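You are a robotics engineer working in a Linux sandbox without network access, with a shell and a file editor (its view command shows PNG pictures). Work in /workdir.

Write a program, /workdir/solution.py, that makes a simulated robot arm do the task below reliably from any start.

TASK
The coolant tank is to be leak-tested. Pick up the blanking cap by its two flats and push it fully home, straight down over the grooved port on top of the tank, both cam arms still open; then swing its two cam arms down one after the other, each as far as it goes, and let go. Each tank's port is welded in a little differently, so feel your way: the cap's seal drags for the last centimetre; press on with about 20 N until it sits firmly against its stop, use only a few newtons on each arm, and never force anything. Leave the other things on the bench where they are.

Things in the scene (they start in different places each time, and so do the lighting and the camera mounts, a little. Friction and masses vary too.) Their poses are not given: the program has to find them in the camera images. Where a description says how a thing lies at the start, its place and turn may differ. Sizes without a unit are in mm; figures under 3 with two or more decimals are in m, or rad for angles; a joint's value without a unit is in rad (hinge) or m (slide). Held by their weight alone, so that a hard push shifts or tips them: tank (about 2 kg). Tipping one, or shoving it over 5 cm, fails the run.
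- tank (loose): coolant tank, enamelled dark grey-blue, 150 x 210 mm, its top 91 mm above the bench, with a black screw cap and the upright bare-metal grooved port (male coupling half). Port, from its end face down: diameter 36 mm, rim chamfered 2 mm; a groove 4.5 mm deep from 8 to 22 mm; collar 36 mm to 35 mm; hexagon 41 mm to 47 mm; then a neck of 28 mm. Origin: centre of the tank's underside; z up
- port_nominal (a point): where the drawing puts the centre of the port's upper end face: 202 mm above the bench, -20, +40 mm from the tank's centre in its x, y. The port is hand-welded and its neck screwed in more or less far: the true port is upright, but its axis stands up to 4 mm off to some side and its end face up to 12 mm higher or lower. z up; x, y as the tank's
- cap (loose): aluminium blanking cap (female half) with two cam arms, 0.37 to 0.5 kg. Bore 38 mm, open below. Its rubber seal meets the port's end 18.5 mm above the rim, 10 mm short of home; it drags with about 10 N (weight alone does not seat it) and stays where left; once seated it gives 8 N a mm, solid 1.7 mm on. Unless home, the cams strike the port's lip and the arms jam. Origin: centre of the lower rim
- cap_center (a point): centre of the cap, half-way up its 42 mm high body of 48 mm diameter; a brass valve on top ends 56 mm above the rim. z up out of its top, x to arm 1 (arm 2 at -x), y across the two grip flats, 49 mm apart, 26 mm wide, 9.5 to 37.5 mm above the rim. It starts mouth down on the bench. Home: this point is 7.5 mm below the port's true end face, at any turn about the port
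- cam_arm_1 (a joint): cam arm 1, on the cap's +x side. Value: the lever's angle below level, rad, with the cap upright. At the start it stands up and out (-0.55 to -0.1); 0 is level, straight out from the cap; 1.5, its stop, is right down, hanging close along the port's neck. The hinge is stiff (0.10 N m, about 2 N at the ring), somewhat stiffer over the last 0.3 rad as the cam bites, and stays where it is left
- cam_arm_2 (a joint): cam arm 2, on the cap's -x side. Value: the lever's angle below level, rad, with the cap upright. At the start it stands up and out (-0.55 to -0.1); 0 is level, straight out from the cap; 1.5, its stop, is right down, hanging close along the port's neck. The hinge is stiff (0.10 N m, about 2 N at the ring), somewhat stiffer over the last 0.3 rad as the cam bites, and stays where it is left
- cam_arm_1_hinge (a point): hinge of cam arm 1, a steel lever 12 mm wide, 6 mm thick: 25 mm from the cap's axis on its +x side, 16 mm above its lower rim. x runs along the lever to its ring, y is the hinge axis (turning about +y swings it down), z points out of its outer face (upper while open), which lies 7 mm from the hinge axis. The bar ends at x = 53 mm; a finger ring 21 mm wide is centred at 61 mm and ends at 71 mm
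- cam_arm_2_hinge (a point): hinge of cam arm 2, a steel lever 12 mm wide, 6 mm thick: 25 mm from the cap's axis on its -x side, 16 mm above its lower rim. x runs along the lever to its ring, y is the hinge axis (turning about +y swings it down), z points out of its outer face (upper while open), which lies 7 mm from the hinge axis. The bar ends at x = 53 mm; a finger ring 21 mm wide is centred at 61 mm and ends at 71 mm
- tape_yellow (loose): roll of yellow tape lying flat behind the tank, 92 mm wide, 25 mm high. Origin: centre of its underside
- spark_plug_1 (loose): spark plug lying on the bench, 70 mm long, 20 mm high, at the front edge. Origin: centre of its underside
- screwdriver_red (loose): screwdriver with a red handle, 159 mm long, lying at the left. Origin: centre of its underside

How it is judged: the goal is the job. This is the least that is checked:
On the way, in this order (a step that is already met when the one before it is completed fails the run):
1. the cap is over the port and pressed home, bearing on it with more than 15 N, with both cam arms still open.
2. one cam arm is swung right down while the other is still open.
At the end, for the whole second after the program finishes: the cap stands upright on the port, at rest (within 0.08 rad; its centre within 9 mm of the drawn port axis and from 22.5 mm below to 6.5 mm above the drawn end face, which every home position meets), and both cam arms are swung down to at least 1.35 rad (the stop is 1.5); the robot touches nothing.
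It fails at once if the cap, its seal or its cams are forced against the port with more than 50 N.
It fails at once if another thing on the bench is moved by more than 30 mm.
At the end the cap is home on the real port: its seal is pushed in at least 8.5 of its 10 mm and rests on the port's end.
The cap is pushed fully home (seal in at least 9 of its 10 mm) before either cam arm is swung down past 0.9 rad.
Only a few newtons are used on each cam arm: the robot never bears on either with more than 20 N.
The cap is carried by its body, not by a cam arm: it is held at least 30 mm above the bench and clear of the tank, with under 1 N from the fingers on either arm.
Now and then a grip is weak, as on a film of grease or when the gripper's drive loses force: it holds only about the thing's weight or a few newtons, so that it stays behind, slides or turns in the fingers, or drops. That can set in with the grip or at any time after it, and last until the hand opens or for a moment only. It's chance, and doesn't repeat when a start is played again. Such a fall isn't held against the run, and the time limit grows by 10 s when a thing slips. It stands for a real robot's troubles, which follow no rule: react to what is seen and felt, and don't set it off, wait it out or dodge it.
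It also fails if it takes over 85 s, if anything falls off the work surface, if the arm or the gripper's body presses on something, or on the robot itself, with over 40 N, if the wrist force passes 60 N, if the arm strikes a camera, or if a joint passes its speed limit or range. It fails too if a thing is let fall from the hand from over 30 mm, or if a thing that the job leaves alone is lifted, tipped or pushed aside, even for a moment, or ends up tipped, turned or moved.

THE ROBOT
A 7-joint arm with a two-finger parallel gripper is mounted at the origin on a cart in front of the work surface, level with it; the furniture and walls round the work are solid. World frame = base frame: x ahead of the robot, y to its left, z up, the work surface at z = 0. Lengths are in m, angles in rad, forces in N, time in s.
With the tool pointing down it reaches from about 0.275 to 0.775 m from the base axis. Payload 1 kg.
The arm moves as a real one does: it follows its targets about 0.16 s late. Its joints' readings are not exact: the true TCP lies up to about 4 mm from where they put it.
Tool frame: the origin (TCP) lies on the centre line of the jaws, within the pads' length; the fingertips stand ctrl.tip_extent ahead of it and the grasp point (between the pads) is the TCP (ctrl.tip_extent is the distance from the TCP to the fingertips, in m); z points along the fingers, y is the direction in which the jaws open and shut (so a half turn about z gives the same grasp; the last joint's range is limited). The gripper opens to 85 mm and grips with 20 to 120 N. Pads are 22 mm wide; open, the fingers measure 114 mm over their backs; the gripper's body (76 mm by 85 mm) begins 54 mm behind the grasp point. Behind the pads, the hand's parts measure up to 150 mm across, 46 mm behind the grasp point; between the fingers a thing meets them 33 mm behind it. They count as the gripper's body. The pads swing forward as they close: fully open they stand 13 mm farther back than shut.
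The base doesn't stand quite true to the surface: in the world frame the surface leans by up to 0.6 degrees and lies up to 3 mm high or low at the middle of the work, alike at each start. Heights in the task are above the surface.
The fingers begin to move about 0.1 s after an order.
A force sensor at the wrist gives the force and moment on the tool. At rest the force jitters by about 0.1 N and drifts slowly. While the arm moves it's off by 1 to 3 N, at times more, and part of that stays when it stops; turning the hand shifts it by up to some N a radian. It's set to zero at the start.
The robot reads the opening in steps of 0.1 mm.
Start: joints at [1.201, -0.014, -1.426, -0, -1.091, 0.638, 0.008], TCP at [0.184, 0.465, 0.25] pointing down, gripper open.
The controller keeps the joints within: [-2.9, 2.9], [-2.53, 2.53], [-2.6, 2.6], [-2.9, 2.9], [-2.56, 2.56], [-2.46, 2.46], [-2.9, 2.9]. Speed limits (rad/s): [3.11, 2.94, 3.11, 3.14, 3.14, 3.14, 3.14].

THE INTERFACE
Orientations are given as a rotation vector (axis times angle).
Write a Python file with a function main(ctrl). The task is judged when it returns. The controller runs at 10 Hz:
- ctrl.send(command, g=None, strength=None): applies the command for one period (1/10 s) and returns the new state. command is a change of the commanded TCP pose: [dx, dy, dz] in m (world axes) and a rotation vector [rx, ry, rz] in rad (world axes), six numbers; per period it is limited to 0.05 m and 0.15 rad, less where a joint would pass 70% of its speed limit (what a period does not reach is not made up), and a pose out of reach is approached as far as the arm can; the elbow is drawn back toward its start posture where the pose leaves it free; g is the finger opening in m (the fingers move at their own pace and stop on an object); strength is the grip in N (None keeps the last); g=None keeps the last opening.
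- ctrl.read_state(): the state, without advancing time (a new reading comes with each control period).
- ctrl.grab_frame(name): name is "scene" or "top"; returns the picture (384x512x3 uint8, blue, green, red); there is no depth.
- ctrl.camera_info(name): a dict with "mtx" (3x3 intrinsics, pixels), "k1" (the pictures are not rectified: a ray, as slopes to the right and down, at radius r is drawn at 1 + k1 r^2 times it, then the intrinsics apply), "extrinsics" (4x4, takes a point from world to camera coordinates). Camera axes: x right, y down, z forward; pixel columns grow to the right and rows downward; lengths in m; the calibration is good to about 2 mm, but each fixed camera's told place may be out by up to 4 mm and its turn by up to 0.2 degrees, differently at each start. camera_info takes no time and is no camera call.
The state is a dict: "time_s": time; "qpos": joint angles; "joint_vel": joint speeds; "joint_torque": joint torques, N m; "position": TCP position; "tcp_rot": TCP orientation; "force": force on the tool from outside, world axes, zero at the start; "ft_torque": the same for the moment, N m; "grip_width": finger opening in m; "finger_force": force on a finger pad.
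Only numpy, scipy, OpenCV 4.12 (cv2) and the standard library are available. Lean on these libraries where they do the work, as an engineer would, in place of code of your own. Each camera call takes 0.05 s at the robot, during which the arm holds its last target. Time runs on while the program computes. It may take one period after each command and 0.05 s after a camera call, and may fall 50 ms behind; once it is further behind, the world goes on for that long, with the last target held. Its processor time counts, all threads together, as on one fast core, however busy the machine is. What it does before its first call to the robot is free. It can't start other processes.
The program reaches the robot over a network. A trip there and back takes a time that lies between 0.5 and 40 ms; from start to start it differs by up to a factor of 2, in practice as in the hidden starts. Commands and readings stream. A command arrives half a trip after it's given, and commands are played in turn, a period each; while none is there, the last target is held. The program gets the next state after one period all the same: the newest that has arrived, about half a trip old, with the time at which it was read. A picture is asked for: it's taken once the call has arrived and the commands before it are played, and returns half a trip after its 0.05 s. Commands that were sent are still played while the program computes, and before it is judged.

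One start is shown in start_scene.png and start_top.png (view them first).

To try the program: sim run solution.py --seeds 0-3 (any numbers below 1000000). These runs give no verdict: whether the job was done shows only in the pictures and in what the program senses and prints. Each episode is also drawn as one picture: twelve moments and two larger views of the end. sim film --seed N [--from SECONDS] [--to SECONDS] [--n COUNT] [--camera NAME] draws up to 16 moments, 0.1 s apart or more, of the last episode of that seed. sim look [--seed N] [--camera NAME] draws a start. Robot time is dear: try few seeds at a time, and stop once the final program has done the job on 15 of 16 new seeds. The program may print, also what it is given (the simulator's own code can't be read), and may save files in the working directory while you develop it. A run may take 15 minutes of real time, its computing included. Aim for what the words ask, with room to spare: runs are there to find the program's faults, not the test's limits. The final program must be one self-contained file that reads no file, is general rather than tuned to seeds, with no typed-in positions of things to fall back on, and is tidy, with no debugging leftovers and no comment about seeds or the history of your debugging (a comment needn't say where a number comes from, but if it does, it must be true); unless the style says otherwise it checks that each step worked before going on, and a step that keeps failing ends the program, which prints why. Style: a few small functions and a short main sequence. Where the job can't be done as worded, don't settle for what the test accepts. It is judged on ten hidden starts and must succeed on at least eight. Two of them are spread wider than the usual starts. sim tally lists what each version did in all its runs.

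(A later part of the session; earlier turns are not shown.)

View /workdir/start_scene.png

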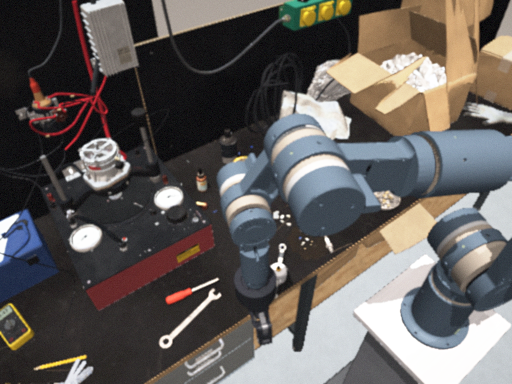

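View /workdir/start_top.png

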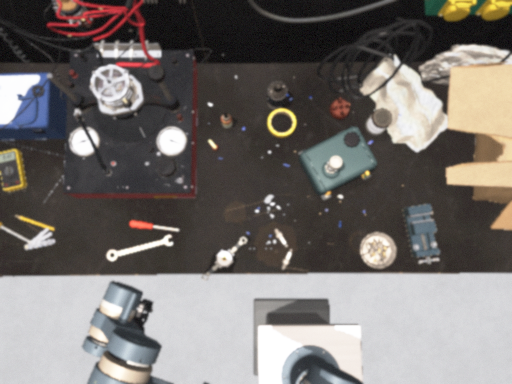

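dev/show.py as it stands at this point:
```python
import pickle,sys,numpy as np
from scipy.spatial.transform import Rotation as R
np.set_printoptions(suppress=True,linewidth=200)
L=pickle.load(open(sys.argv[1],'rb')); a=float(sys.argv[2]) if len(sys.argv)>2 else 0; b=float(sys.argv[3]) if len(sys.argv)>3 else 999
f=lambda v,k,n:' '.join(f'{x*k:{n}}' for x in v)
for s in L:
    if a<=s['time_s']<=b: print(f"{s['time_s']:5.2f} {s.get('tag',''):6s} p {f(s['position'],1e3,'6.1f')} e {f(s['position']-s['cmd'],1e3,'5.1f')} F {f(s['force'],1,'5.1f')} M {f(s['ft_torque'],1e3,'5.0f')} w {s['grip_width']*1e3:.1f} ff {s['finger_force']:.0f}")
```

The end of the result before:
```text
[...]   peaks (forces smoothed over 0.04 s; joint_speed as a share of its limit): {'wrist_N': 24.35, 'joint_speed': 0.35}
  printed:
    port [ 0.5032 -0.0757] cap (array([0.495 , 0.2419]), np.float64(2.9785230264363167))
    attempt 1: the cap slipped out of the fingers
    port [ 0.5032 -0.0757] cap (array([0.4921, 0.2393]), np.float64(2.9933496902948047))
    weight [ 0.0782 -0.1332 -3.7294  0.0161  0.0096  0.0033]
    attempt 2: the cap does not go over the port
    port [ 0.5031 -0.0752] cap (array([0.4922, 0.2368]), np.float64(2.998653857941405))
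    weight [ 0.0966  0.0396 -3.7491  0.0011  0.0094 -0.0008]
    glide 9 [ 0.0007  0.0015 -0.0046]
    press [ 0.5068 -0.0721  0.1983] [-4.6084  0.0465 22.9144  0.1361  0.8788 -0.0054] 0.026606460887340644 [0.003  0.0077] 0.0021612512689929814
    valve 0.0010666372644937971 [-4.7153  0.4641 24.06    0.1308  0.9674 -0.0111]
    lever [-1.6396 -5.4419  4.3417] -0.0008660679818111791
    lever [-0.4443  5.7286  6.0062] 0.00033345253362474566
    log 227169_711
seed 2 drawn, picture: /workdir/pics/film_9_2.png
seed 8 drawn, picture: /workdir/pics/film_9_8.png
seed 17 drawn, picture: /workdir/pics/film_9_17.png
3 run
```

```bash
cd /workdir; sed -i 's/n=f"{time.time()%1e6:.0f}_.*/n=f"{time.time()%1e5:.0f}_{os.urandom(1).hex()}"/' dev/wrap.py; S(){ python3 dev/show.py dev/logs/$1.pkl $2 $3 | cut -c1-108 | sed 's/  */ /g'; echo; }; S 227169_711 4 7; S 227169_711 16 38
```

View /workdir/pics/film_9_8.png

```text
 4.09 close_ p 494.9 242.2 32.2 e -0.0 0.3 -1.3 F -0.6 2.2 0.4 M 87 -19 -11 w 54.1 ff 0
 4.19 close_ p 494.9 242.0 32.4 e -0.0 0.1 -1.1 F 0.3 3.8 10.8 M 469 -205 -14 w 48.1 ff 55
 4.29 close_ p 494.9 242.0 32.5 e -0.0 0.1 -1.0 F -0.4 3.4 12.0 M 348 -29 -17 w 47.8 ff 70
 4.39 close_ p 494.9 242.0 32.4 e -0.1 0.1 -1.1 F 0.1 3.0 5.7 M 273 -120 -19 w 47.8 ff 73
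 4.49 close_ p 494.8 241.9 32.4 e -0.2 0.0 -1.1 F 0.2 2.2 0.4 M 141 -135 -22 w 48.2 ff 47
 4.59 pick_u p 494.5 241.8 32.3 e -0.4 -0.1 -5.5 F 0.3 2.7 2.0 M 163 -189 -22 w 48.2 ff 43
 4.69 pick_u p 492.6 240.8 33.3 e -2.4 -1.1 -15.4 F 0.0 2.2 -3.5 M 17 -24 -16 w 48.2 ff 41
 4.79 pick_u p 491.7 240.3 39.8 e -3.3 -1.6 -23.0 F -0.5 2.0 -3.9 M -31 11 -12 w 48.2 ff 33
 4.89 pick_u p 493.3 241.1 53.2 e -1.6 -0.7 -23.7 F 0.1 1.5 -1.8 M -72 21 -15 w 47.7 ff 28
 4.99 pick_u p 495.4 242.2 68.8 e 0.4 0.3 -18.8 F -0.7 1.4 -0.5 M -4 -12 -23 w 40.1 ff 0
 5.09 let_go p 496.9 243.0 81.6 e 1.6 0.8 12.8 F -1.9 1.8 1.3 M -13 17 -14 w 40.1 ff 0
 5.19 let_go p 497.6 243.3 82.7 e 2.2 1.1 13.9 F -0.2 1.8 0.9 M -1 -3 -25 w 40.1 ff 0
 5.29 let_go p 497.5 243.3 78.2 e 2.2 1.1 9.4 F -0.4 2.5 -0.5 M 4 -15 -19 w 52.0 ff 0
 5.39 let_go p 496.1 242.5 73.2 e 0.7 0.3 4.4 F -1.0 1.4 -1.1 M -7 4 -9 w 66.5 ff 0
 5.49 let_go p 495.5 242.2 71.0 e 0.1 0.1 2.1 F -0.3 2.1 -0.1 M -3 0 -31 w 80.1 ff 0
 5.59 let_go p 495.7 242.3 70.4 e 0.3 0.1 1.6 F -0.2 2.3 -0.2 M -5 -6 -27 w 85.0 ff 0
 5.69 move_t p 495.8 242.4 70.3 e 0.4 0.2 -11.0 F -0.2 2.2 -0.1 M -3 -6 -24 w 85.0 ff 0
 5.79 move_t p 494.3 241.6 71.2 e -1.1 -0.6 -37.6 F 1.5 3.3 -1.4 M 14 -41 -19 w 85.0 ff 0
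 5.89 move_t p 490.9 239.9 86.0 e -4.5 -2.2 -50.3 F -1.4 2.2 -1.9 M -20 32 -24 w 85.0 ff 0
 5.99 move_t p 494.7 241.9 115.5 e -0.6 -0.3 -33.4 F 1.1 -0.1 -1.2 M -7 -18 -9 w 85.0 ff 0
 6.09 clear_ p 498.5 243.7 140.7 e 6.3 -0.7 -9.1 F -0.9 1.0 1.7 M 5 -18 -19 w 85.0 ff 0
 6.19 clear_ p 497.3 243.7 150.3 e 13.8 -7.0 -2.4 F -0.3 2.0 0.4 M -49 -17 -19 w 85.0 ff 0
 6.29 clear_ p 491.4 247.3 153.6 e 21.6 -13.2 -3.5 F 0.5 1.4 -0.3 M -26 -46 -30 w 85.0 ff 0
 6.39 clear_ p 479.0 254.9 156.2 e 27.2 -18.4 -6.8 F 0.1 1.5 -0.5 M -18 -33 -21 w 85.0 ff 0
 6.49 clear_ p 461.9 265.4 160.2 e 31.4 -23.1 -9.6 F 0.4 1.0 0.7 M -16 -24 -20 w 85.0 ff 0
 6.59 clear_ p 442.8 279.1 166.5 e 36.4 -26.6 -11.1 F 1.9 1.8 -0.4 M -24 -29 -15 w 85.0 ff 0
 6.69 clear_ p 421.1 295.0 173.9 e 40.5 -29.2 -12.1 F 1.2 2.3 -2.2 M -21 -28 -23 w 85.0 ff 0
 6.79 clear_ p 396.9 312.6 182.0 e 43.4 -30.9 -12.8 F -1.2 2.4 0.5 M -10 -13 -27 w 85.0 ff 0
 6.89 clear_ p 371.7 331.9 190.5 e 45.5 -31.2 -13.2 F -1.8 0.6 1.5 M -11 -6 -22 w 85.0 ff 0
 6.99 clear_ p 345.1 351.6 199.3 e 46.0 -30.8 -13.1 F 1.4 1.2 1.3 M 1 -8 -16 w 85.0 ff 0

16.04 carry_ p 499.4 74.7 283.7 e -1.9 38.1 2.9 F -0.2 0.8 -3.4 M 2 2 -7 w 47.7 ff 72
16.14 carry_ p 500.4 51.7 283.3 e -1.9 37.0 2.9 F 0.0 3.7 -4.5 M 10 -3 2 w 47.7 ff 72
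16.24 carry_ p 501.3 29.3 282.9 e -1.9 35.1 2.9 F 1.0 1.6 -3.3 M -7 -9 -7 w 47.7 ff 72
16.34 carry_ p 502.1 7.9 282.8 e -2.0 32.5 3.0 F 1.9 3.0 -3.7 M -5 -29 6 w 47.7 ff 72
16.44 carry_ p 502.0 -11.8 282.8 e -2.8 29.0 3.2 F 0.6 3.1 -4.3 M -16 -22 14 w 47.7 ff 72
16.54 carry_ p 501.3 -29.5 282.6 e -4.1 24.9 3.3 F 0.6 2.8 -4.3 M -20 -3 11 w 47.7 ff 72
16.64 carry_ p 501.1 -44.6 281.7 e -4.8 20.0 2.5 F 0.7 1.9 -4.8 M -33 6 -0 w 47.7 ff 72
16.74 carry_ p 502.1 -56.9 281.4 e -4.1 14.2 2.4 F 1.8 2.9 -3.7 M -49 -14 16 w 47.7 ff 72
16.84 carry_ p 502.9 -65.7 281.3 e -3.3 7.7 2.3 F 1.2 1.8 -4.1 M -49 5 18 w 47.7 ff 72
16.94 touch_ p 504.4 -70.6 280.9 e -1.9 2.8 1.9 F 1.7 2.9 -3.6 M -39 -23 10 w 47.7 ff 72
17.04 touch_ p 505.3 -72.2 280.2 e -1.0 1.2 1.2 F 1.4 2.7 -3.4 M -6 -8 21 w 47.7 ff 72
17.14 touch_ p 505.7 -72.5 279.8 e -0.6 0.9 0.8 F 1.6 3.3 -3.8 M 4 -16 26 w 47.7 ff 72
17.24 touch_ p 506.0 -72.6 279.7 e -0.3 0.8 0.7 F 1.3 2.9 -3.6 M 5 -13 25 w 47.7 ff 72
17.34 touch_ p 506.2 -72.7 279.7 e -0.1 0.6 0.7 F 1.4 3.0 -3.8 M 3 -9 12 w 47.7 ff 72
17.44 touch_ p 506.3 -72.9 279.6 e -0.0 0.5 2.1 F 1.4 2.8 -4.0 M 12 -13 22 w 47.7 ff 72
17.54 touch_ p 506.4 -73.0 279.6 e 0.1 0.4 3.6 F 1.2 2.8 -3.9 M 9 -11 16 w 47.7 ff 72
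17.64 touch_ p 506.6 -73.1 279.6 e 0.3 0.3 5.1 F 1.1 2.8 -3.9 M 14 -12 19 w 47.7 ff 72
17.74 touch_ p 507.3 -73.2 279.0 e 1.1 0.2 6.0 F 1.4 3.6 -3.8 M 0 -24 21 w 47.7 ff 72
17.84 touch_ p 507.0 -73.2 276.5 e 0.7 0.2 5.0 F 1.8 3.0 -4.2 M 12 -8 12 w 47.7 ff 72
17.94 touch_ p 506.5 -73.1 273.8 e 0.2 0.2 3.8 F 1.5 2.3 -3.8 M 7 2 17 w 47.7 ff 72
18.04 touch_ p 506.4 -73.1 271.9 e 0.1 0.3 3.4 F 1.6 3.2 -3.8 M 16 -4 16 w 47.7 ff 72
18.14 touch_ p 506.4 -73.1 270.3 e 0.1 0.2 3.3 F 1.2 2.6 -4.0 M 13 -17 12 w 47.7 ff 72
18.24 touch_ p 506.4 -73.1 268.7 e 0.2 0.2 3.2 F 1.9 2.5 -4.0 M 8 -7 20 w 47.7 ff 72
18.34 touch_ p 506.4 -73.1 267.1 e 0.1 0.2 3.1 F 1.2 2.6 -4.0 M 3 -1 7 w 47.7 ff 72
18.44 touch_ p 506.4 -73.1 265.6 e 0.1 0.2 3.1 F 1.6 2.4 -3.9 M 6 -7 12 w 47.7 ff 72
18.54 touch_ p 506.4 -73.1 264.1 e 0.1 0.2 3.1 F 1.5 2.4 -3.4 M 7 -9 12 w 47.7 ff 72
18.64 touch_ p 506.4 -73.1 262.6 e 0.1 0.2 3.1 F 1.8 2.8 -4.0 M 9 -8 18 w 47.7 ff 72
18.74 touch_ p 506.4 -73.1 261.1 e 0.1 0.2 3.1 F 1.4 2.6 -4.0 M 8 -5 17 w 47.7 ff 72
18.84 touch_ p 506.4 -73.1 259.6 e 0.1 0.2 3.1 F 1.2 3.0 -3.5 M 11 -11 23 w 47.7 ff 72
18.94 touch_ p 506.4 -73.1 258.2 e 0.1 0.2 3.2 F 0.9 3.0 -4.1 M 12 -7 17 w 47.7 ff 72
19.04 touch_ p 506.4 -73.1 256.7 e 0.1 0.2 3.2 F 1.2 2.3 -3.8 M 13 -8 19 w 47.7 ff 72
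19.14 touch_ p 506.4 -73.1 255.3 e 0.1 0.2 3.3 F 0.9 2.2 -3.6 M 16 -7 12 w 47.7 ff 72
19.24 touch_ p 506.4 -73.1 253.8 e 0.2 0.2 3.3 F 1.3 3.3 -3.7 M 12 -15 19 w 47.7 ff 72
19.34 touch_ p 506.4 -73.1 252.1 e 0.1 0.2 3.1 F 1.9 2.6 -3.4 M 16 -14 16 w 47.7 ff 72
19.44 touch_ p 506.4 -73.1 250.4 e 0.1 0.2 2.9 F 1.2 3.0 -3.2 M 12 -11 16 w 47.7 ff 72
19.54 touch_ p 506.4 -73.1 249.0 e 0.1 0.2 2.2 F 2.1 2.8 -3.8 M 4 -11 13 w 47.7 ff 72
19.64 touch_ p 506.3 -73.1 247.9 e 0.1 0.3 1.8 F 1.2 3.3 -3.7 M 15 -15 26 w 47.7 ff 72
19.74 touch_ p 506.4 -73.1 247.2 e 0.1 0.2 1.8 F 1.0 3.0 -3.6 M 9 -12 23 w 47.7 ff 72
19.84 touch_ p 506.4 -73.1 246.5 e 0.2 0.2 1.8 F 1.0 2.9 -3.7 M 4 -3 13 w 47.7 ff 72
19.94 touch_ p 506.4 -73.2 245.8 e 0.2 0.2 1.8 F 1.0 2.9 -3.8 M 7 -5 23 w 47.7 ff 72
20.04 touch_ p 506.4 -73.1 245.1 e 0.1 0.2 1.8 F 0.9 3.1 -3.8 M 5 -6 19 w 47.7 ff 72
20.14 touch_ p 506.4 -73.1 244.4 e 0.1 0.2 1.8 F 0.9 2.9 -3.8 M 5 -7 19 w 47.7 ff 72
20.24 touch_ p 506.4 -73.1 243.7 e 0.1 0.2 1.8 F 1.5 2.5 -4.1 M 12 -10 15 w 47.7 ff 72
20.34 touch_ p 506.4 -73.1 243.0 e 0.1 0.2 1.8 F 1.3 2.2 -3.7 M 9 -11 17 w 47.7 ff 72
20.44 touch_ p 506.4 -73.1 242.3 e 0.1 0.2 1.8 F 0.7 2.6 -4.0 M 5 -13 9 w 47.7 ff 72
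20.54 touch_ p 506.4 -73.1 241.6 e 0.1 0.2 1.8 F 1.0 2.3 -3.8 M 7 -6 14 w 47.7 ff 72
20.64 touch_ p 506.4 -73.1 240.9 e 0.1 0.2 1.8 F 1.2 2.7 -3.9 M 8 -3 22 w 47.7 ff 72
20.74 touch_ p 506.4 -73.1 240.2 e 0.1 0.2 1.8 F 1.0 2.8 -4.1 M 5 -14 18 w 47.7 ff 72
20.84 touch_ p 506.4 -73.1 239.5 e 0.1 0.2 1.8 F 1.3 2.8 -3.6 M 12 -13 19 w 47.7 ff 72
20.94 touch_ p 506.4 -73.1 238.8 e 0.1 0.2 1.8 F 1.5 2.9 -3.6 M 6 -8 16 w 47.7 ff 72
21.04 touch_ p 506.4 -73.1 238.1 e 0.1 0.2 1.8 F 0.7 2.7 -3.7 M 14 -14 15 w 47.7 ff 72
21.14 touch_ p 506.4 -73.1 237.4 e 0.1 0.2 1.8 F 1.3 2.4 -3.7 M 13 -10 21 w 47.7 ff 72
21.24 touch_ p 506.4 -73.1 236.7 e 0.1 0.2 1.8 F 1.5 2.4 -3.8 M 10 -6 11 w 47.7 ff 72
21.34 touch_ p 506.4 -73.1 236.0 e 0.1 0.2 1.8 F 1.0 2.9 -3.9 M 7 -5 14 w 47.7 ff 72
21.44 touch_ p 506.4 -73.1 235.3 e 0.1 0.2 1.8 F 1.4 2.7 -3.9 M 16 -6 14 w 47.7 ff 72
21.54 touch_ p 506.4 -73.1 234.6 e 0.1 0.2 1.8 F 1.4 2.7 -4.0 M 7 -2 11 w 47.7 ff 72
21.64 touch_ p 506.4 -73.1 233.9 e 0.1 0.2 1.8 F 1.1 2.7 -4.2 M 12 -12 11 w 47.7 ff 72
21.74 touch_ p 506.4 -73.1 233.2 e 0.1 0.2 1.8 F 1.1 2.6 -3.8 M 9 -9 20 w 47.7 ff 72
21.84 touch_ p 506.4 -73.1 232.5 e 0.1 0.2 1.8 F 1.1 2.9 -3.7 M 9 -10 24 w 47.7 ff 72
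21.94 touch_ p 506.4 -73.1 231.8 e 0.1 0.2 1.8 F 0.9 2.1 -3.3 M 10 -16 11 w 47.7 ff 72
22.04 touch_ p 506.4 -73.1 231.1 e 0.1 0.2 1.8 F 1.2 2.3 -3.8 M 14 -5 14 w 47.7 ff 72
22.14 touch_ p 506.4 -73.1 230.4 e 0.1 0.2 1.8 F 1.0 2.3 -3.7 M 13 -17 16 w 47.7 ff 72
22.24 touch_ p 506.4 -73.1 229.7 e 0.1 0.2 1.8 F 0.8 2.3 -3.3 M 20 -12 18 w 47.7 ff 72
22.34 touch_ p 506.4 -73.1 229.0 e 0.1 0.2 1.8 F 1.2 2.6 -4.0 M 10 -19 11 w 47.7 ff 72
22.44 touch_ p 506.4 -73.1 228.3 e 0.1 0.2 1.8 F 1.7 3.0 -4.0 M 0 -4 18 w 47.7 ff 72
22.54 touch_ p 506.4 -73.1 227.6 e 0.1 0.2 1.8 F 1.3 3.0 -4.3 M 4 -1 15 w 47.7 ff 72
22.64 touch_ p 506.4 -73.1 226.9 e 0.1 0.2 1.8 F 1.8 2.5 -4.0 M 11 -8 9 w 47.7 ff 72
22.74 touch_ p 506.4 -73.1 226.2 e 0.1 0.2 1.8 F 1.3 2.4 -3.7 M 8 -13 15 w 47.7 ff 72
22.84 touch_ p 506.4 -73.1 225.5 e 0.1 0.2 1.8 F 1.1 2.2 -3.8 M 19 -8 16 w 47.7 ff 72
22.94 touch_ p 506.4 -73.1 224.8 e 0.1 0.2 1.8 F 1.4 2.5 -3.4 M 16 -11 7 w 47.7 ff 72
23.04 touch_ p 506.4 -73.1 224.1 e 0.1 0.2 1.8 F 1.0 2.7 -3.9 M 9 -13 18 w 47.7 ff 72
23.14 touch_ p 506.4 -73.1 223.4 e 0.1 0.2 1.8 F 1.2 2.8 -3.4 M 1 -13 13 w 47.7 ff 72
23.24 touch_ p 506.4 -73.1 222.7 e 0.1 0.2 1.8 F 1.3 2.8 -3.4 M 15 -17 13 w 47.7 ff 72
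23.34 touch_ p 506.4 -73.1 222.0 e 0.1 0.2 1.8 F 1.4 2.5 -4.0 M 11 -11 19 w 47.7 ff 72
23.44 touch_ p 506.4 -73.1 221.3 e 0.1 0.2 1.8 F 1.2 2.7 -3.8 M 7 -5 15 w 47.7 ff 72
23.54 touch_ p 506.4 -73.1 220.6 e 0.1 0.2 1.8 F 1.1 2.1 -3.9 M 13 -5 14 w 47.7 ff 72
23.64 touch_ p 506.4 -73.1 219.9 e 0.1 0.2 1.8 F 1.1 2.5 -4.0 M 11 -8 16 w 47.7 ff 72
23.74 touch_ p 506.4 -73.1 219.2 e 0.1 0.2 1.8 F 1.3 2.7 -3.8 M 16 -8 20 w 47.7 ff 72
23.84 touch_ p 506.4 -73.1 218.5 e 0.1 0.2 1.8 F 1.4 2.3 -4.2 M 8 -3 21 w 47.7 ff 72
23.94 touch_ p 506.4 -73.1 217.8 e 0.1 0.2 1.8 F 1.3 2.4 -3.6 M 9 -11 14 w 47.7 ff 72
24.04 touch_ p 506.4 -73.1 217.1 e 0.1 0.2 1.8 F 1.3 2.2 -4.0 M 13 -4 10 w 47.7 ff 72
24.14 touch_ p 506.4 -73.1 216.4 e 0.1 0.2 1.8 F 1.4 2.3 -3.7 M 12 -12 9 w 47.7 ff 72
24.24 touch_ p 506.4 -73.1 215.7 e 0.1 0.2 1.8 F 1.2 2.7 -4.2 M 8 -7 24 w 47.7 ff 72
24.34 touch_ p 506.4 -73.1 215.0 e 0.1 0.2 1.8 F 1.2 2.7 -3.8 M 7 -13 6 w 47.7 ff 72
24.44 touch_ p 506.4 -73.1 214.3 e 0.1 0.2 1.8 F 1.5 2.8 -4.1 M 15 -9 15 w 47.7 ff 72
24.54 touch_ p 506.4 -73.1 213.6 e 0.1 0.2 1.8 F 1.4 2.5 -3.6 M 10 -13 6 w 47.7 ff 72
24.64 touch_ p 506.4 -73.1 212.9 e 0.1 0.2 1.8 F 1.2 2.5 -3.7 M 14 -14 19 w 47.7 ff 72
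24.74 touch_ p 506.4 -73.1 212.2 e 0.1 0.2 1.8 F 1.1 2.5 -4.2 M 13 -8 15 w 47.7 ff 72
24.84 touch_ p 506.4 -73.1 211.5 e 0.1 0.2 1.8 F 1.2 2.5 -3.4 M 13 -15 9 w 47.7 ff 72
24.94 touch_ p 506.4 -73.1 210.8 e 0.1 0.2 1.8 F 1.5 2.7 -3.6 M 13 -15 13 w 47.7 ff 72
25.04 touch_ p 506.4 -73.1 210.1 e 0.1 0.2 1.8 F 2.0 3.1 -3.8 M 10 -15 15 w 47.7 ff 72
25.14 touch_ p 506.4 -73.1 209.4 e 0.1 0.2 1.8 F 1.5 2.7 -4.1 M 8 -11 20 w 47.7 ff 72
25.24 touch_ p 506.4 -73.1 208.7 e 0.1 0.2 1.8 F 1.7 2.8 -3.7 M 11 -20 4 w 47.7 ff 72
25.34 touch_ p 506.5 -73.2 208.5 e 0.2 0.2 2.3 F 0.1 3.0 4.3 M 119 281 17 w 47.7 ff 73
25.44 glide_ p 506.5 -73.2 208.3 e 0.3 -0.2 2.1 F -0.5 3.0 6.6 M 155 420 25 w 47.7 ff 73
25.54 glide_ p 506.5 -73.2 207.9 e 0.3 -0.6 1.6 F -0.3 3.1 6.4 M 139 331 19 w 47.7 ff 73
25.64 glide_ p 506.4 -73.2 207.7 e 0.3 -1.0 1.3 F -0.1 2.9 6.5 M 119 292 15 w 47.7 ff 73
25.74 glide_ p 506.4 -73.2 207.7 e 0.3 -1.4 1.1 F -0.1 2.8 6.5 M 117 262 19 w 47.7 ff 73
25.84 glide_ p 506.4 -73.2 207.7 e 0.2 -1.8 1.0 F -0.1 2.9 6.5 M 120 270 20 w 47.7 ff 73
25.94 glide_ p 506.4 -73.2 207.7 e 0.2 -2.2 0.9 F -0.1 2.8 6.6 M 127 272 24 w 47.7 ff 73
26.04 glide_ p 506.4 -73.2 207.7 e 0.1 -2.5 0.8 F -0.2 2.8 6.6 M 119 273 26 w 47.7 ff 73
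26.14 glide_ p 506.4 -73.2 207.7 e 0.0 -2.9 0.7 F -0.3 2.6 6.7 M 100 291 38 w 47.7 ff 73
26.24 glide_ p 506.5 -73.0 207.7 e -0.0 -3.2 0.6 F -0.8 -1.0 6.3 M -581 381 49 w 47.7 ff 73
26.34 glide_ p 506.5 -72.9 207.7 e -0.0 -3.3 0.5 F -0.1 -2.2 6.3 M -820 326 22 w 47.7 ff 74
26.44 glide_ p 506.5 -72.6 207.7 e 0.1 -3.2 0.4 F 0.6 -2.3 6.2 M -843 212 17 w 47.7 ff 74
26.54 glide_ p 506.6 -72.4 207.7 e 0.2 -3.0 0.3 F 0.4 -1.9 5.9 M -802 212 25 w 47.7 ff 74
26.64 glide_ p 506.6 -72.2 207.7 e 0.3 -3.1 0.2 F 0.7 -2.1 5.7 M -819 176 20 w 47.7 ff 74
26.74 glide_ p 506.7 -72.1 207.7 e 0.4 -3.1 0.1 F 0.6 -2.2 5.6 M -834 162 22 w 47.7 ff 74
26.84 glide_ p 506.7 -72.0 207.7 e 0.5 -3.0 0.1 F 0.7 -2.2 5.5 M -835 141 29 w 47.7 ff 74
26.94 glide_ p 506.7 -71.9 207.7 e 0.5 -3.0 0.0 F 0.6 -2.3 5.6 M -836 132 22 w 47.7 ff 74
27.04 glide_ p 506.7 -71.8 207.7 e 0.6 -3.0 -0.0 F 0.6 -2.4 5.6 M -835 130 24 w 47.7 ff 74
27.14 glide_ p 506.7 -71.8 207.7 e 0.6 -3.0 -0.1 F 0.8 -2.5 5.5 M -857 128 29 w 47.7 ff 74
27.24 glide_ p 506.7 -71.7 207.7 e 0.7 -3.0 -0.2 F 0.7 -2.5 5.5 M -920 121 24 w 47.7 ff 74
27.34 glide_ p 506.7 -71.7 207.7 e 0.7 -3.0 -0.2 F 0.7 -2.9 5.6 M -982 133 33 w 47.7 ff 74
27.44 glide_ p 506.7 -71.7 207.7 e 0.7 -2.9 -0.3 F 0.6 -3.0 5.6 M -1005 129 36 w 47.7 ff 74
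27.54 glide_ p 506.7 -71.7 207.7 e 0.7 -2.9 -0.4 F 0.6 -3.1 5.6 M -1000 137 22 w 47.7 ff 74
27.64 glide_ p 506.7 -71.7 207.7 e 0.8 -2.8 -0.4 F 0.7 -3.1 5.5 M -1010 138 25 w 47.7 ff 74
27.74 glide_ p 506.7 -71.7 207.7 e 0.8 -2.7 -0.5 F 0.6 -3.1 5.7 M -1005 133 26 w 47.7 ff 74
27.84 glide_ p 506.7 -71.7 207.7 e 0.8 -2.6 -0.6 F 0.7 -3.1 5.6 M -1000 134 31 w 47.7 ff 74
27.94 glide_ p 506.7 -71.7 207.7 e 0.9 -2.5 -0.6 F 0.7 -3.1 5.6 M -1008 133 27 w 47.7 ff 74
28.04 glide_ p 506.7 -71.7 207.7 e 0.9 -2.5 -0.7 F 0.7 -3.2 5.7 M -1005 136 29 w 47.7 ff 74
28.14 glide_ p 506.7 -71.7 207.7 e 1.0 -2.4 -0.8 F 0.6 -3.1 5.6 M -1007 132 26 w 47.7 ff 74
28.24 glide_ p 506.7 -71.7 207.7 e 1.0 -2.3 -0.8 F 0.7 -3.2 5.5 M -1008 139 31 w 47.7 ff 74
28.34 glide_ p 506.7 -71.7 207.7 e 1.0 -2.2 -0.9 F 0.7 -3.2 5.6 M -1002 137 29 w 47.7 ff 74
28.44 glide_ p 506.7 -71.7 207.7 e 1.1 -2.1 -1.0 F 0.6 -3.1 5.6 M -999 133 33 w 47.7 ff 74
28.54 glide_ p 506.7 -71.7 207.7 e 1.1 -2.0 -1.0 F 0.6 -3.1 5.5 M -1011 132 34 w 47.7 ff 74
28.64 glide_ p 506.7 -71.7 207.7 e 1.1 -1.9 -1.1 F 0.5 -3.0 5.6 M -1004 136 28 w 47.7 ff 74
28.74 glide_ p 506.7 -71.7 207.7 e 1.2 -1.8 -1.2 F 0.6 -3.1 5.6 M -1004 135 33 w 47.7 ff 74
28.84 glide_ p 506.7 -71.7 207.7 e 1.2 -1.7 -1.2 F 0.7 -3.0 5.7 M -1003 133 31 w 47.7 ff 74
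28.94 glide_ p 506.7 -71.7 207.7 e 1.2 -1.7 -1.3 F 0.7 -3.0 5.6 M -998 133 30 w 47.7 ff 74
29.04 glide_ p 506.7 -71.7 207.7 e 1.2 -1.6 -1.4 F 0.7 -3.1 5.6 M -1007 132 29 w 47.7 ff 74
29.14 glide_ p 506.7 -71.7 207.7 e 1.3 -1.5 -1.4 F 0.7 -3.1 5.6 M -1004 129 32 w 47.7 ff 74
29.24 glide_ p 506.7 -71.7 207.7 e 1.3 -1.4 -1.5 F 0.6 -3.2 5.5 M -998 138 31 w 47.7 ff 74
29.34 glide_ p 506.7 -71.7 207.7 e 1.4 -1.3 -1.5 F 0.6 -3.1 5.6 M -1010 127 21 w 47.7 ff 74
29.44 glide_ p 506.7 -71.7 207.7 e 1.4 -1.2 -1.6 F 0.6 -3.1 5.5 M -1001 127 25 w 47.7 ff 74
29.54 glide_ p 506.7 -71.7 207.7 e 1.4 -1.1 -1.7 F 0.7 -3.1 5.5 M -1003 124 21 w 47.7 ff 74
29.64 glide_ p 506.7 -71.7 207.7 e 1.4 -1.1 -1.7 F 0.6 -3.2 5.5 M -1001 124 29 w 47.7 ff 74
29.74 glide_ p 506.7 -71.7 207.7 e 1.4 -0.9 -1.8 F 0.8 -2.9 5.5 M -937 111 23 w 47.7 ff 74
29.84 glide_ p 506.7 -71.7 207.7 e 1.5 -0.9 -1.9 F 0.7 -2.7 5.4 M -926 110 18 w 47.7 ff 74
29.94 glide_ p 506.7 -71.7 207.7 e 1.5 -0.9 -1.9 F 0.6 -2.7 5.5 M -914 100 19 w 47.7 ff 74
30.04 glide_ p 506.7 -71.7 207.7 e 1.5 -0.8 -2.0 F 0.8 -2.9 5.5 M -929 106 22 w 47.7 ff 74
30.14 glide_ p 506.7 -71.7 207.7 e 1.5 -0.8 -2.0 F 0.6 -2.9 5.6 M -924 104 22 w 47.7 ff 74
30.24 glide_ p 506.7 -71.7 207.7 e 1.5 -0.7 -2.1 F 0.7 -2.9 5.5 M -916 100 18 w 47.7 ff 74
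30.34 glide_ p 506.7 -71.7 207.7 e 1.5 -0.7 -2.2 F 0.7 -2.8 5.6 M -920 100 20 w 47.7 ff 74
30.44 glide_ p 506.7 -71.7 207.7 e 1.5 -0.7 -2.2 F 0.8 -2.7 5.5 M -924 99 16 w 47.7 ff 74
30.54 glide_ p 506.7 -71.7 207.7 e 1.5 -0.7 -2.3 F 0.7 -2.8 5.5 M -917 98 17 w 47.7 ff 74
30.64 glide_ p 506.7 -71.7 207.7 e 1.5 -0.6 -2.3 F 0.8 -2.9 5.6 M -915 103 10 w 47.7 ff 74
30.74 glide_ p 506.7 -71.7 207.7 e 1.5 -0.6 -2.4 F 0.8 -2.8 5.5 M -926 98 13 w 47.7 ff 74
30.84 glide_ p 506.7 -71.7 207.7 e 1.5 -0.6 -2.5 F 0.9 -2.8 5.5 M -918 100 11 w 47.7 ff 74
30.94 glide_ p 506.7 -71.7 207.7 e 1.5 -0.5 -2.5 F 0.7 -2.8 5.6 M -925 99 13 w 47.7 ff 74
31.04 glide_ p 506.7 -71.7 207.7 e 1.5 -0.5 -2.6 F 0.9 -2.8 5.5 M -922 99 4 w 47.7 ff 74
31.14 glide_ p 506.7 -71.7 207.7 e 1.6 -0.5 -2.7 F 0.8 -2.8 5.5 M -922 96 13 w 47.7 ff 74
31.24 glide_ p 506.7 -71.7 207.7 e 1.6 -0.5 -2.7 F 0.8 -2.9 5.5 M -925 98 10 w 47.7 ff 74
31.34 glide_ p 506.7 -71.7 207.7 e 1.6 -0.4 -2.8 F 0.8 -2.9 5.5 M -916 97 4 w 47.7 ff 74
31.44 glide_ p 506.7 -71.7 207.7 e 1.6 -0.4 -2.8 F 0.8 -2.9 5.5 M -913 101 18 w 47.7 ff 74
31.54 glide_ p 506.7 -71.7 207.7 e 1.6 -0.3 -2.9 F 1.0 -2.8 5.5 M -915 91 4 w 47.7 ff 74
31.64 glide_ p 506.7 -71.7 207.7 e 1.7 -0.3 -3.0 F 1.1 -1.3 5.5 M -673 64 12 w 47.7 ff 74
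31.74 glide_ p 506.7 -71.8 207.7 e 1.7 -0.6 -3.0 F 1.1 -0.8 5.6 M -552 53 11 w 47.7 ff 74
31.84 glide_ p 506.7 -71.8 207.7 e 1.6 -1.0 -3.1 F 1.1 -0.8 5.7 M -552 47 8 w 47.7 ff 74
31.94 glide_ p 506.7 -71.8 207.7 e 1.6 -1.4 -3.2 F 1.1 -0.8 5.5 M -546 56 12 w 47.7 ff 74
32.04 glide_ p 506.7 -71.8 207.7 e 1.6 -1.8 -3.2 F 1.1 -0.8 5.5 M -547 49 10 w 47.7 ff 74
32.14 glide_ p 506.7 -71.8 207.7 e 1.6 -2.2 -3.3 F 1.1 -0.7 5.6 M -556 50 5 w 47.7 ff 74
32.24 glide_ p 506.7 -71.8 207.7 e 1.6 -2.6 -3.3 F 1.4 -0.9 5.7 M -545 57 9 w 47.7 ff 74
32.34 glide_ p 506.7 -71.8 207.7 e 1.7 -2.9 -3.4 F 1.2 -0.8 5.6 M -557 64 20 w 47.7 ff 74
32.44 glide_ p 506.7 -71.8 207.7 e 1.7 -3.3 -3.5 F 1.0 -1.0 5.6 M -558 63 21 w 47.7 ff 74
32.54 glide_ p 506.7 -71.7 207.7 e 1.7 -3.6 -3.5 F 0.6 -3.0 5.3 M -971 117 27 w 47.7 ff 74
32.64 glide_ p 506.8 -71.5 207.7 e 1.8 -3.3 -3.6 F 0.7 -3.2 5.4 M -1029 63 23 w 47.7 ff 74
32.74 glide_ p 506.8 -71.4 207.7 e 1.8 -3.1 -3.6 F 0.9 -3.2 5.6 M -967 52 20 w 47.7 ff 74
32.84 glide_ p 506.8 -71.4 207.7 e 1.8 -3.0 -3.7 F 0.8 -3.6 5.4 M -1025 57 23 w 47.7 ff 74
32.94 glide_ p 506.8 -71.4 207.7 e 1.8 -2.8 -3.8 F 0.9 -3.5 5.3 M -1029 52 15 w 47.7 ff 74
33.04 glide_ p 506.8 -71.4 207.7 e 1.7 -2.6 -3.8 F 0.8 -3.5 5.4 M -1034 57 15 w 47.7 ff 74
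33.14 glide_ p 506.8 -71.4 207.7 e 1.7 -2.4 -3.9 F 0.8 -3.4 5.4 M -1026 44 21 w 47.7 ff 74
33.24 glide_ p 506.8 -71.4 207.7 e 1.7 -2.2 -3.9 F 0.9 -3.5 5.4 M -1017 57 22 w 47.7 ff 74
33.34 glide_ p 506.8 -71.4 207.7 e 1.7 -2.1 -4.0 F 0.8 -3.4 5.4 M -1035 57 19 w 47.7 ff 74
33.44 glide_ p 506.8 -71.4 207.7 e 1.6 -1.9 -4.0 F 0.7 -3.5 5.4 M -1029 53 21 w 47.7 ff 74
33.54 glide_ p 506.8 -71.4 207.7 e 1.6 -1.7 -4.1 F 0.9 -3.5 5.3 M -1024 51 17 w 47.7 ff 74
33.64 glide_ p 506.8 -71.4 207.7 e 1.6 -1.5 -4.1 F 0.8 -3.6 5.4 M -1027 51 16 w 47.7 ff 74
33.74 glide_ p 506.8 -71.4 207.7 e 1.6 -1.3 -4.2 F 0.9 -3.5 5.3 M -1029 56 26 w 47.7 ff 74
33.84 glide_ p 506.8 -71.4 207.7 e 1.6 -1.2 -4.2 F 0.9 -3.5 5.4 M -1027 53 9 w 47.7 ff 74
33.94 glide_ p 506.8 -71.4 207.7 e 1.5 -1.0 -4.3 F 0.9 -3.6 5.5 M -1023 51 13 w 47.7 ff 74
34.04 glide_ p 506.8 -71.4 207.7 e 1.5 -0.8 -4.4 F 0.9 -3.6 5.4 M -1023 46 8 w 47.7 ff 74
34.14 glide_ p 506.8 -71.4 207.7 e 1.5 -0.6 -4.4 F 1.6 -3.8 5.1 M -1049 -97 2 w 47.7 ff 74
34.24 glide_ p 506.8 -71.4 207.7 e 1.4 -0.3 -4.5 F 1.6 -3.8 5.2 M -1043 -100 6 w 47.7 ff 74
34.34 glide_ p 506.8 -71.4 207.7 e 1.3 -0.1 -4.5 F 1.8 -3.2 5.3 M -942 -112 -2 w 47.7 ff 74
34.44 glide_ p 506.7 -71.5 207.7 e 1.2 -0.1 -4.6 F 2.0 -0.4 5.4 M -441 -167 -6 w 47.7 ff 74
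34.54 glide_ p 506.7 -71.5 207.7 e 1.1 -0.5 -4.6 F 2.8 0.2 5.2 M -352 -321 -6 w 47.7 ff 74
34.64 glide_ p 506.7 -71.5 207.7 e 1.1 -0.9 -4.7 F 2.9 0.2 5.0 M -357 -326 -7 w 47.7 ff 74
34.74 glide_ p 506.6 -71.5 207.9 e 0.9 -1.3 -4.5 F 4.1 -0.7 -4.3 M -610 -602 39 w 47.7 ff 73
34.84 glide_ p 506.3 -71.5 208.6 e 0.2 -1.1 -3.3 F 4.3 -0.3 -4.2 M -556 -609 34 w 47.7 ff 73
34.94 glide_ p 506.3 -71.5 209.7 e -0.3 -0.5 -1.8 F 4.2 -0.2 -4.8 M -479 -533 23 w 47.7 ff 73
35.04 glide_ p 506.4 -71.5 210.7 e -0.6 -0.0 -0.4 F 3.3 0.7 -4.2 M -341 -369 19 w 47.7 ff 73
35.14 glide_ p 506.5 -71.5 211.2 e -0.8 0.3 0.6 F 2.3 1.5 -4.2 M -184 -189 17 w 47.7 ff 73
35.24 glide_ p 506.6 -71.5 211.5 e -0.8 0.4 1.3 F 1.5 2.3 -3.7 M -52 -35 9 w 47.7 ff 73
35.34 glide_ p 506.6 -71.5 211.5 e -0.8 0.4 1.7 F 1.5 2.4 -3.6 M -19 -25 14 w 47.7 ff 73
35.44 glide_ p 506.6 -71.5 211.5 e -0.8 0.4 2.1 F 1.8 2.4 -3.7 M -21 -24 13 w 47.7 ff 73
35.54 glide_ p 506.6 -71.5 211.5 e -0.8 0.4 2.5 F 1.7 2.4 -3.6 M -9 -19 12 w 47.7 ff 73
35.64 glide_ p 506.6 -71.5 211.5 e -0.8 0.4 2.9 F 1.7 2.3 -3.7 M -13 -16 8 w 47.7 ff 73
35.74 glide_ p 506.7 -71.5 211.5 e -0.7 0.4 3.3 F 1.3 2.6 -3.8 M 12 1 8 w 47.7 ff 73
35.84 glide_ p 507.4 -71.6 211.6 e 0.0 0.3 3.7 F 1.8 2.3 -3.6 M 14 -4 9 w 47.7 ff 73
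35.94 glide_ p 508.0 -71.7 211.5 e 0.6 0.3 4.1 F 0.9 2.1 -3.8 M -104 156 20 w 47.7 ff 73
36.04 glide_ p 508.1 -71.7 210.8 e 0.7 0.3 3.7 F 0.1 1.9 -3.2 M -144 240 13 w 47.7 ff 73
36.14 glide_ p 508.0 -71.7 209.3 e 0.7 0.4 2.6 F 0.6 2.0 -4.3 M -75 94 18 w 47.7 ff 73
36.24 glide_ p 507.9 -71.7 208.1 e 0.6 0.4 1.9 F 1.4 2.5 -3.6 M -3 -3 16 w 47.7 ff 73
36.34 glide_ p 507.8 -71.7 207.7 e 0.6 0.4 1.9 F 0.4 3.0 3.1 M 99 190 29 w 47.7 ff 73
36.44 glide_ p 507.8 -71.7 207.7 e 0.6 0.4 1.9 F 0.1 2.7 4.6 M 120 195 13 w 47.7 ff 73
36.54 glide_ p 507.8 -71.7 207.5 e 0.5 0.1 1.7 F 0.1 2.8 6.1 M 123 221 23 w 47.7 ff 74
36.64 glide_ p 507.9 -71.7 207.4 e 0.4 -0.3 1.5 F -0.3 2.9 6.2 M 137 293 17 w 47.7 ff 74
36.74 glide_ p 507.9 -71.7 207.4 e 0.3 -0.7 1.4 F -0.4 2.9 6.2 M 143 301 16 w 47.7 ff 74
36.84 glide_ p 507.9 -71.7 207.4 e 0.2 -1.1 1.3 F -0.4 2.7 6.2 M 136 301 18 w 47.7 ff 74
36.94 glide_ p 507.9 -71.6 207.4 e 0.1 -1.5 1.3 F -0.6 1.7 6.3 M -37 317 22 w 47.7 ff 74
37.04 glide_ p 507.9 -71.5 207.4 e 0.0 -1.7 1.2 F -0.9 -1.8 6.1 M -712 405 27 w 47.7 ff 74
37.14 glide_ p 507.9 -71.4 207.4 e 0.1 -1.7 1.1 F -0.9 -3.9 5.9 M -1089 424 30 w 47.7 ff 74
37.24 glide_ p 507.9 -71.2 207.4 e 0.3 -1.3 1.0 F -0.4 -3.7 5.7 M -1015 327 23 w 47.7 ff 74
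37.34 glide_ p 507.9 -71.2 207.4 e 0.4 -1.1 0.9 F -0.3 -3.9 5.6 M -1097 336 26 w 47.7 ff 74
37.44 move_t p 507.9 -71.2 207.4 e 0.4 -1.1 -2.4 F -0.4 -3.9 5.6 M -1094 333 22 w 47.7 ff 74
37.54 move_t p 507.9 -71.2 207.4 e 0.4 -1.1 -11.2 F -0.5 -3.8 5.2 M -1100 345 22 w 47.7 ff 74
37.64 move_t p 507.2 -71.0 209.6 e -0.4 -0.9 -21.4 F 1.5 0.0 -5.7 M -482 -185 26 w 47.7 ff 73
37.74 move_t p 507.3 -70.8 218.9 e -0.3 -0.7 -26.4 F 2.5 -0.8 -6.2 M -798 -324 44 w 47.7 ff 73
37.84 move_t p 507.3 -70.3 232.9 e -0.3 -0.2 -26.6 F 2.3 1.2 -3.9 M 30 9 15 w 47.7 ff 73
37.94 move_t p 508.2 -70.0 248.9 e 0.6 0.1 -23.0 F 0.8 2.9 -4.4 M 7 -23 18 w 47.7 ff 73
```

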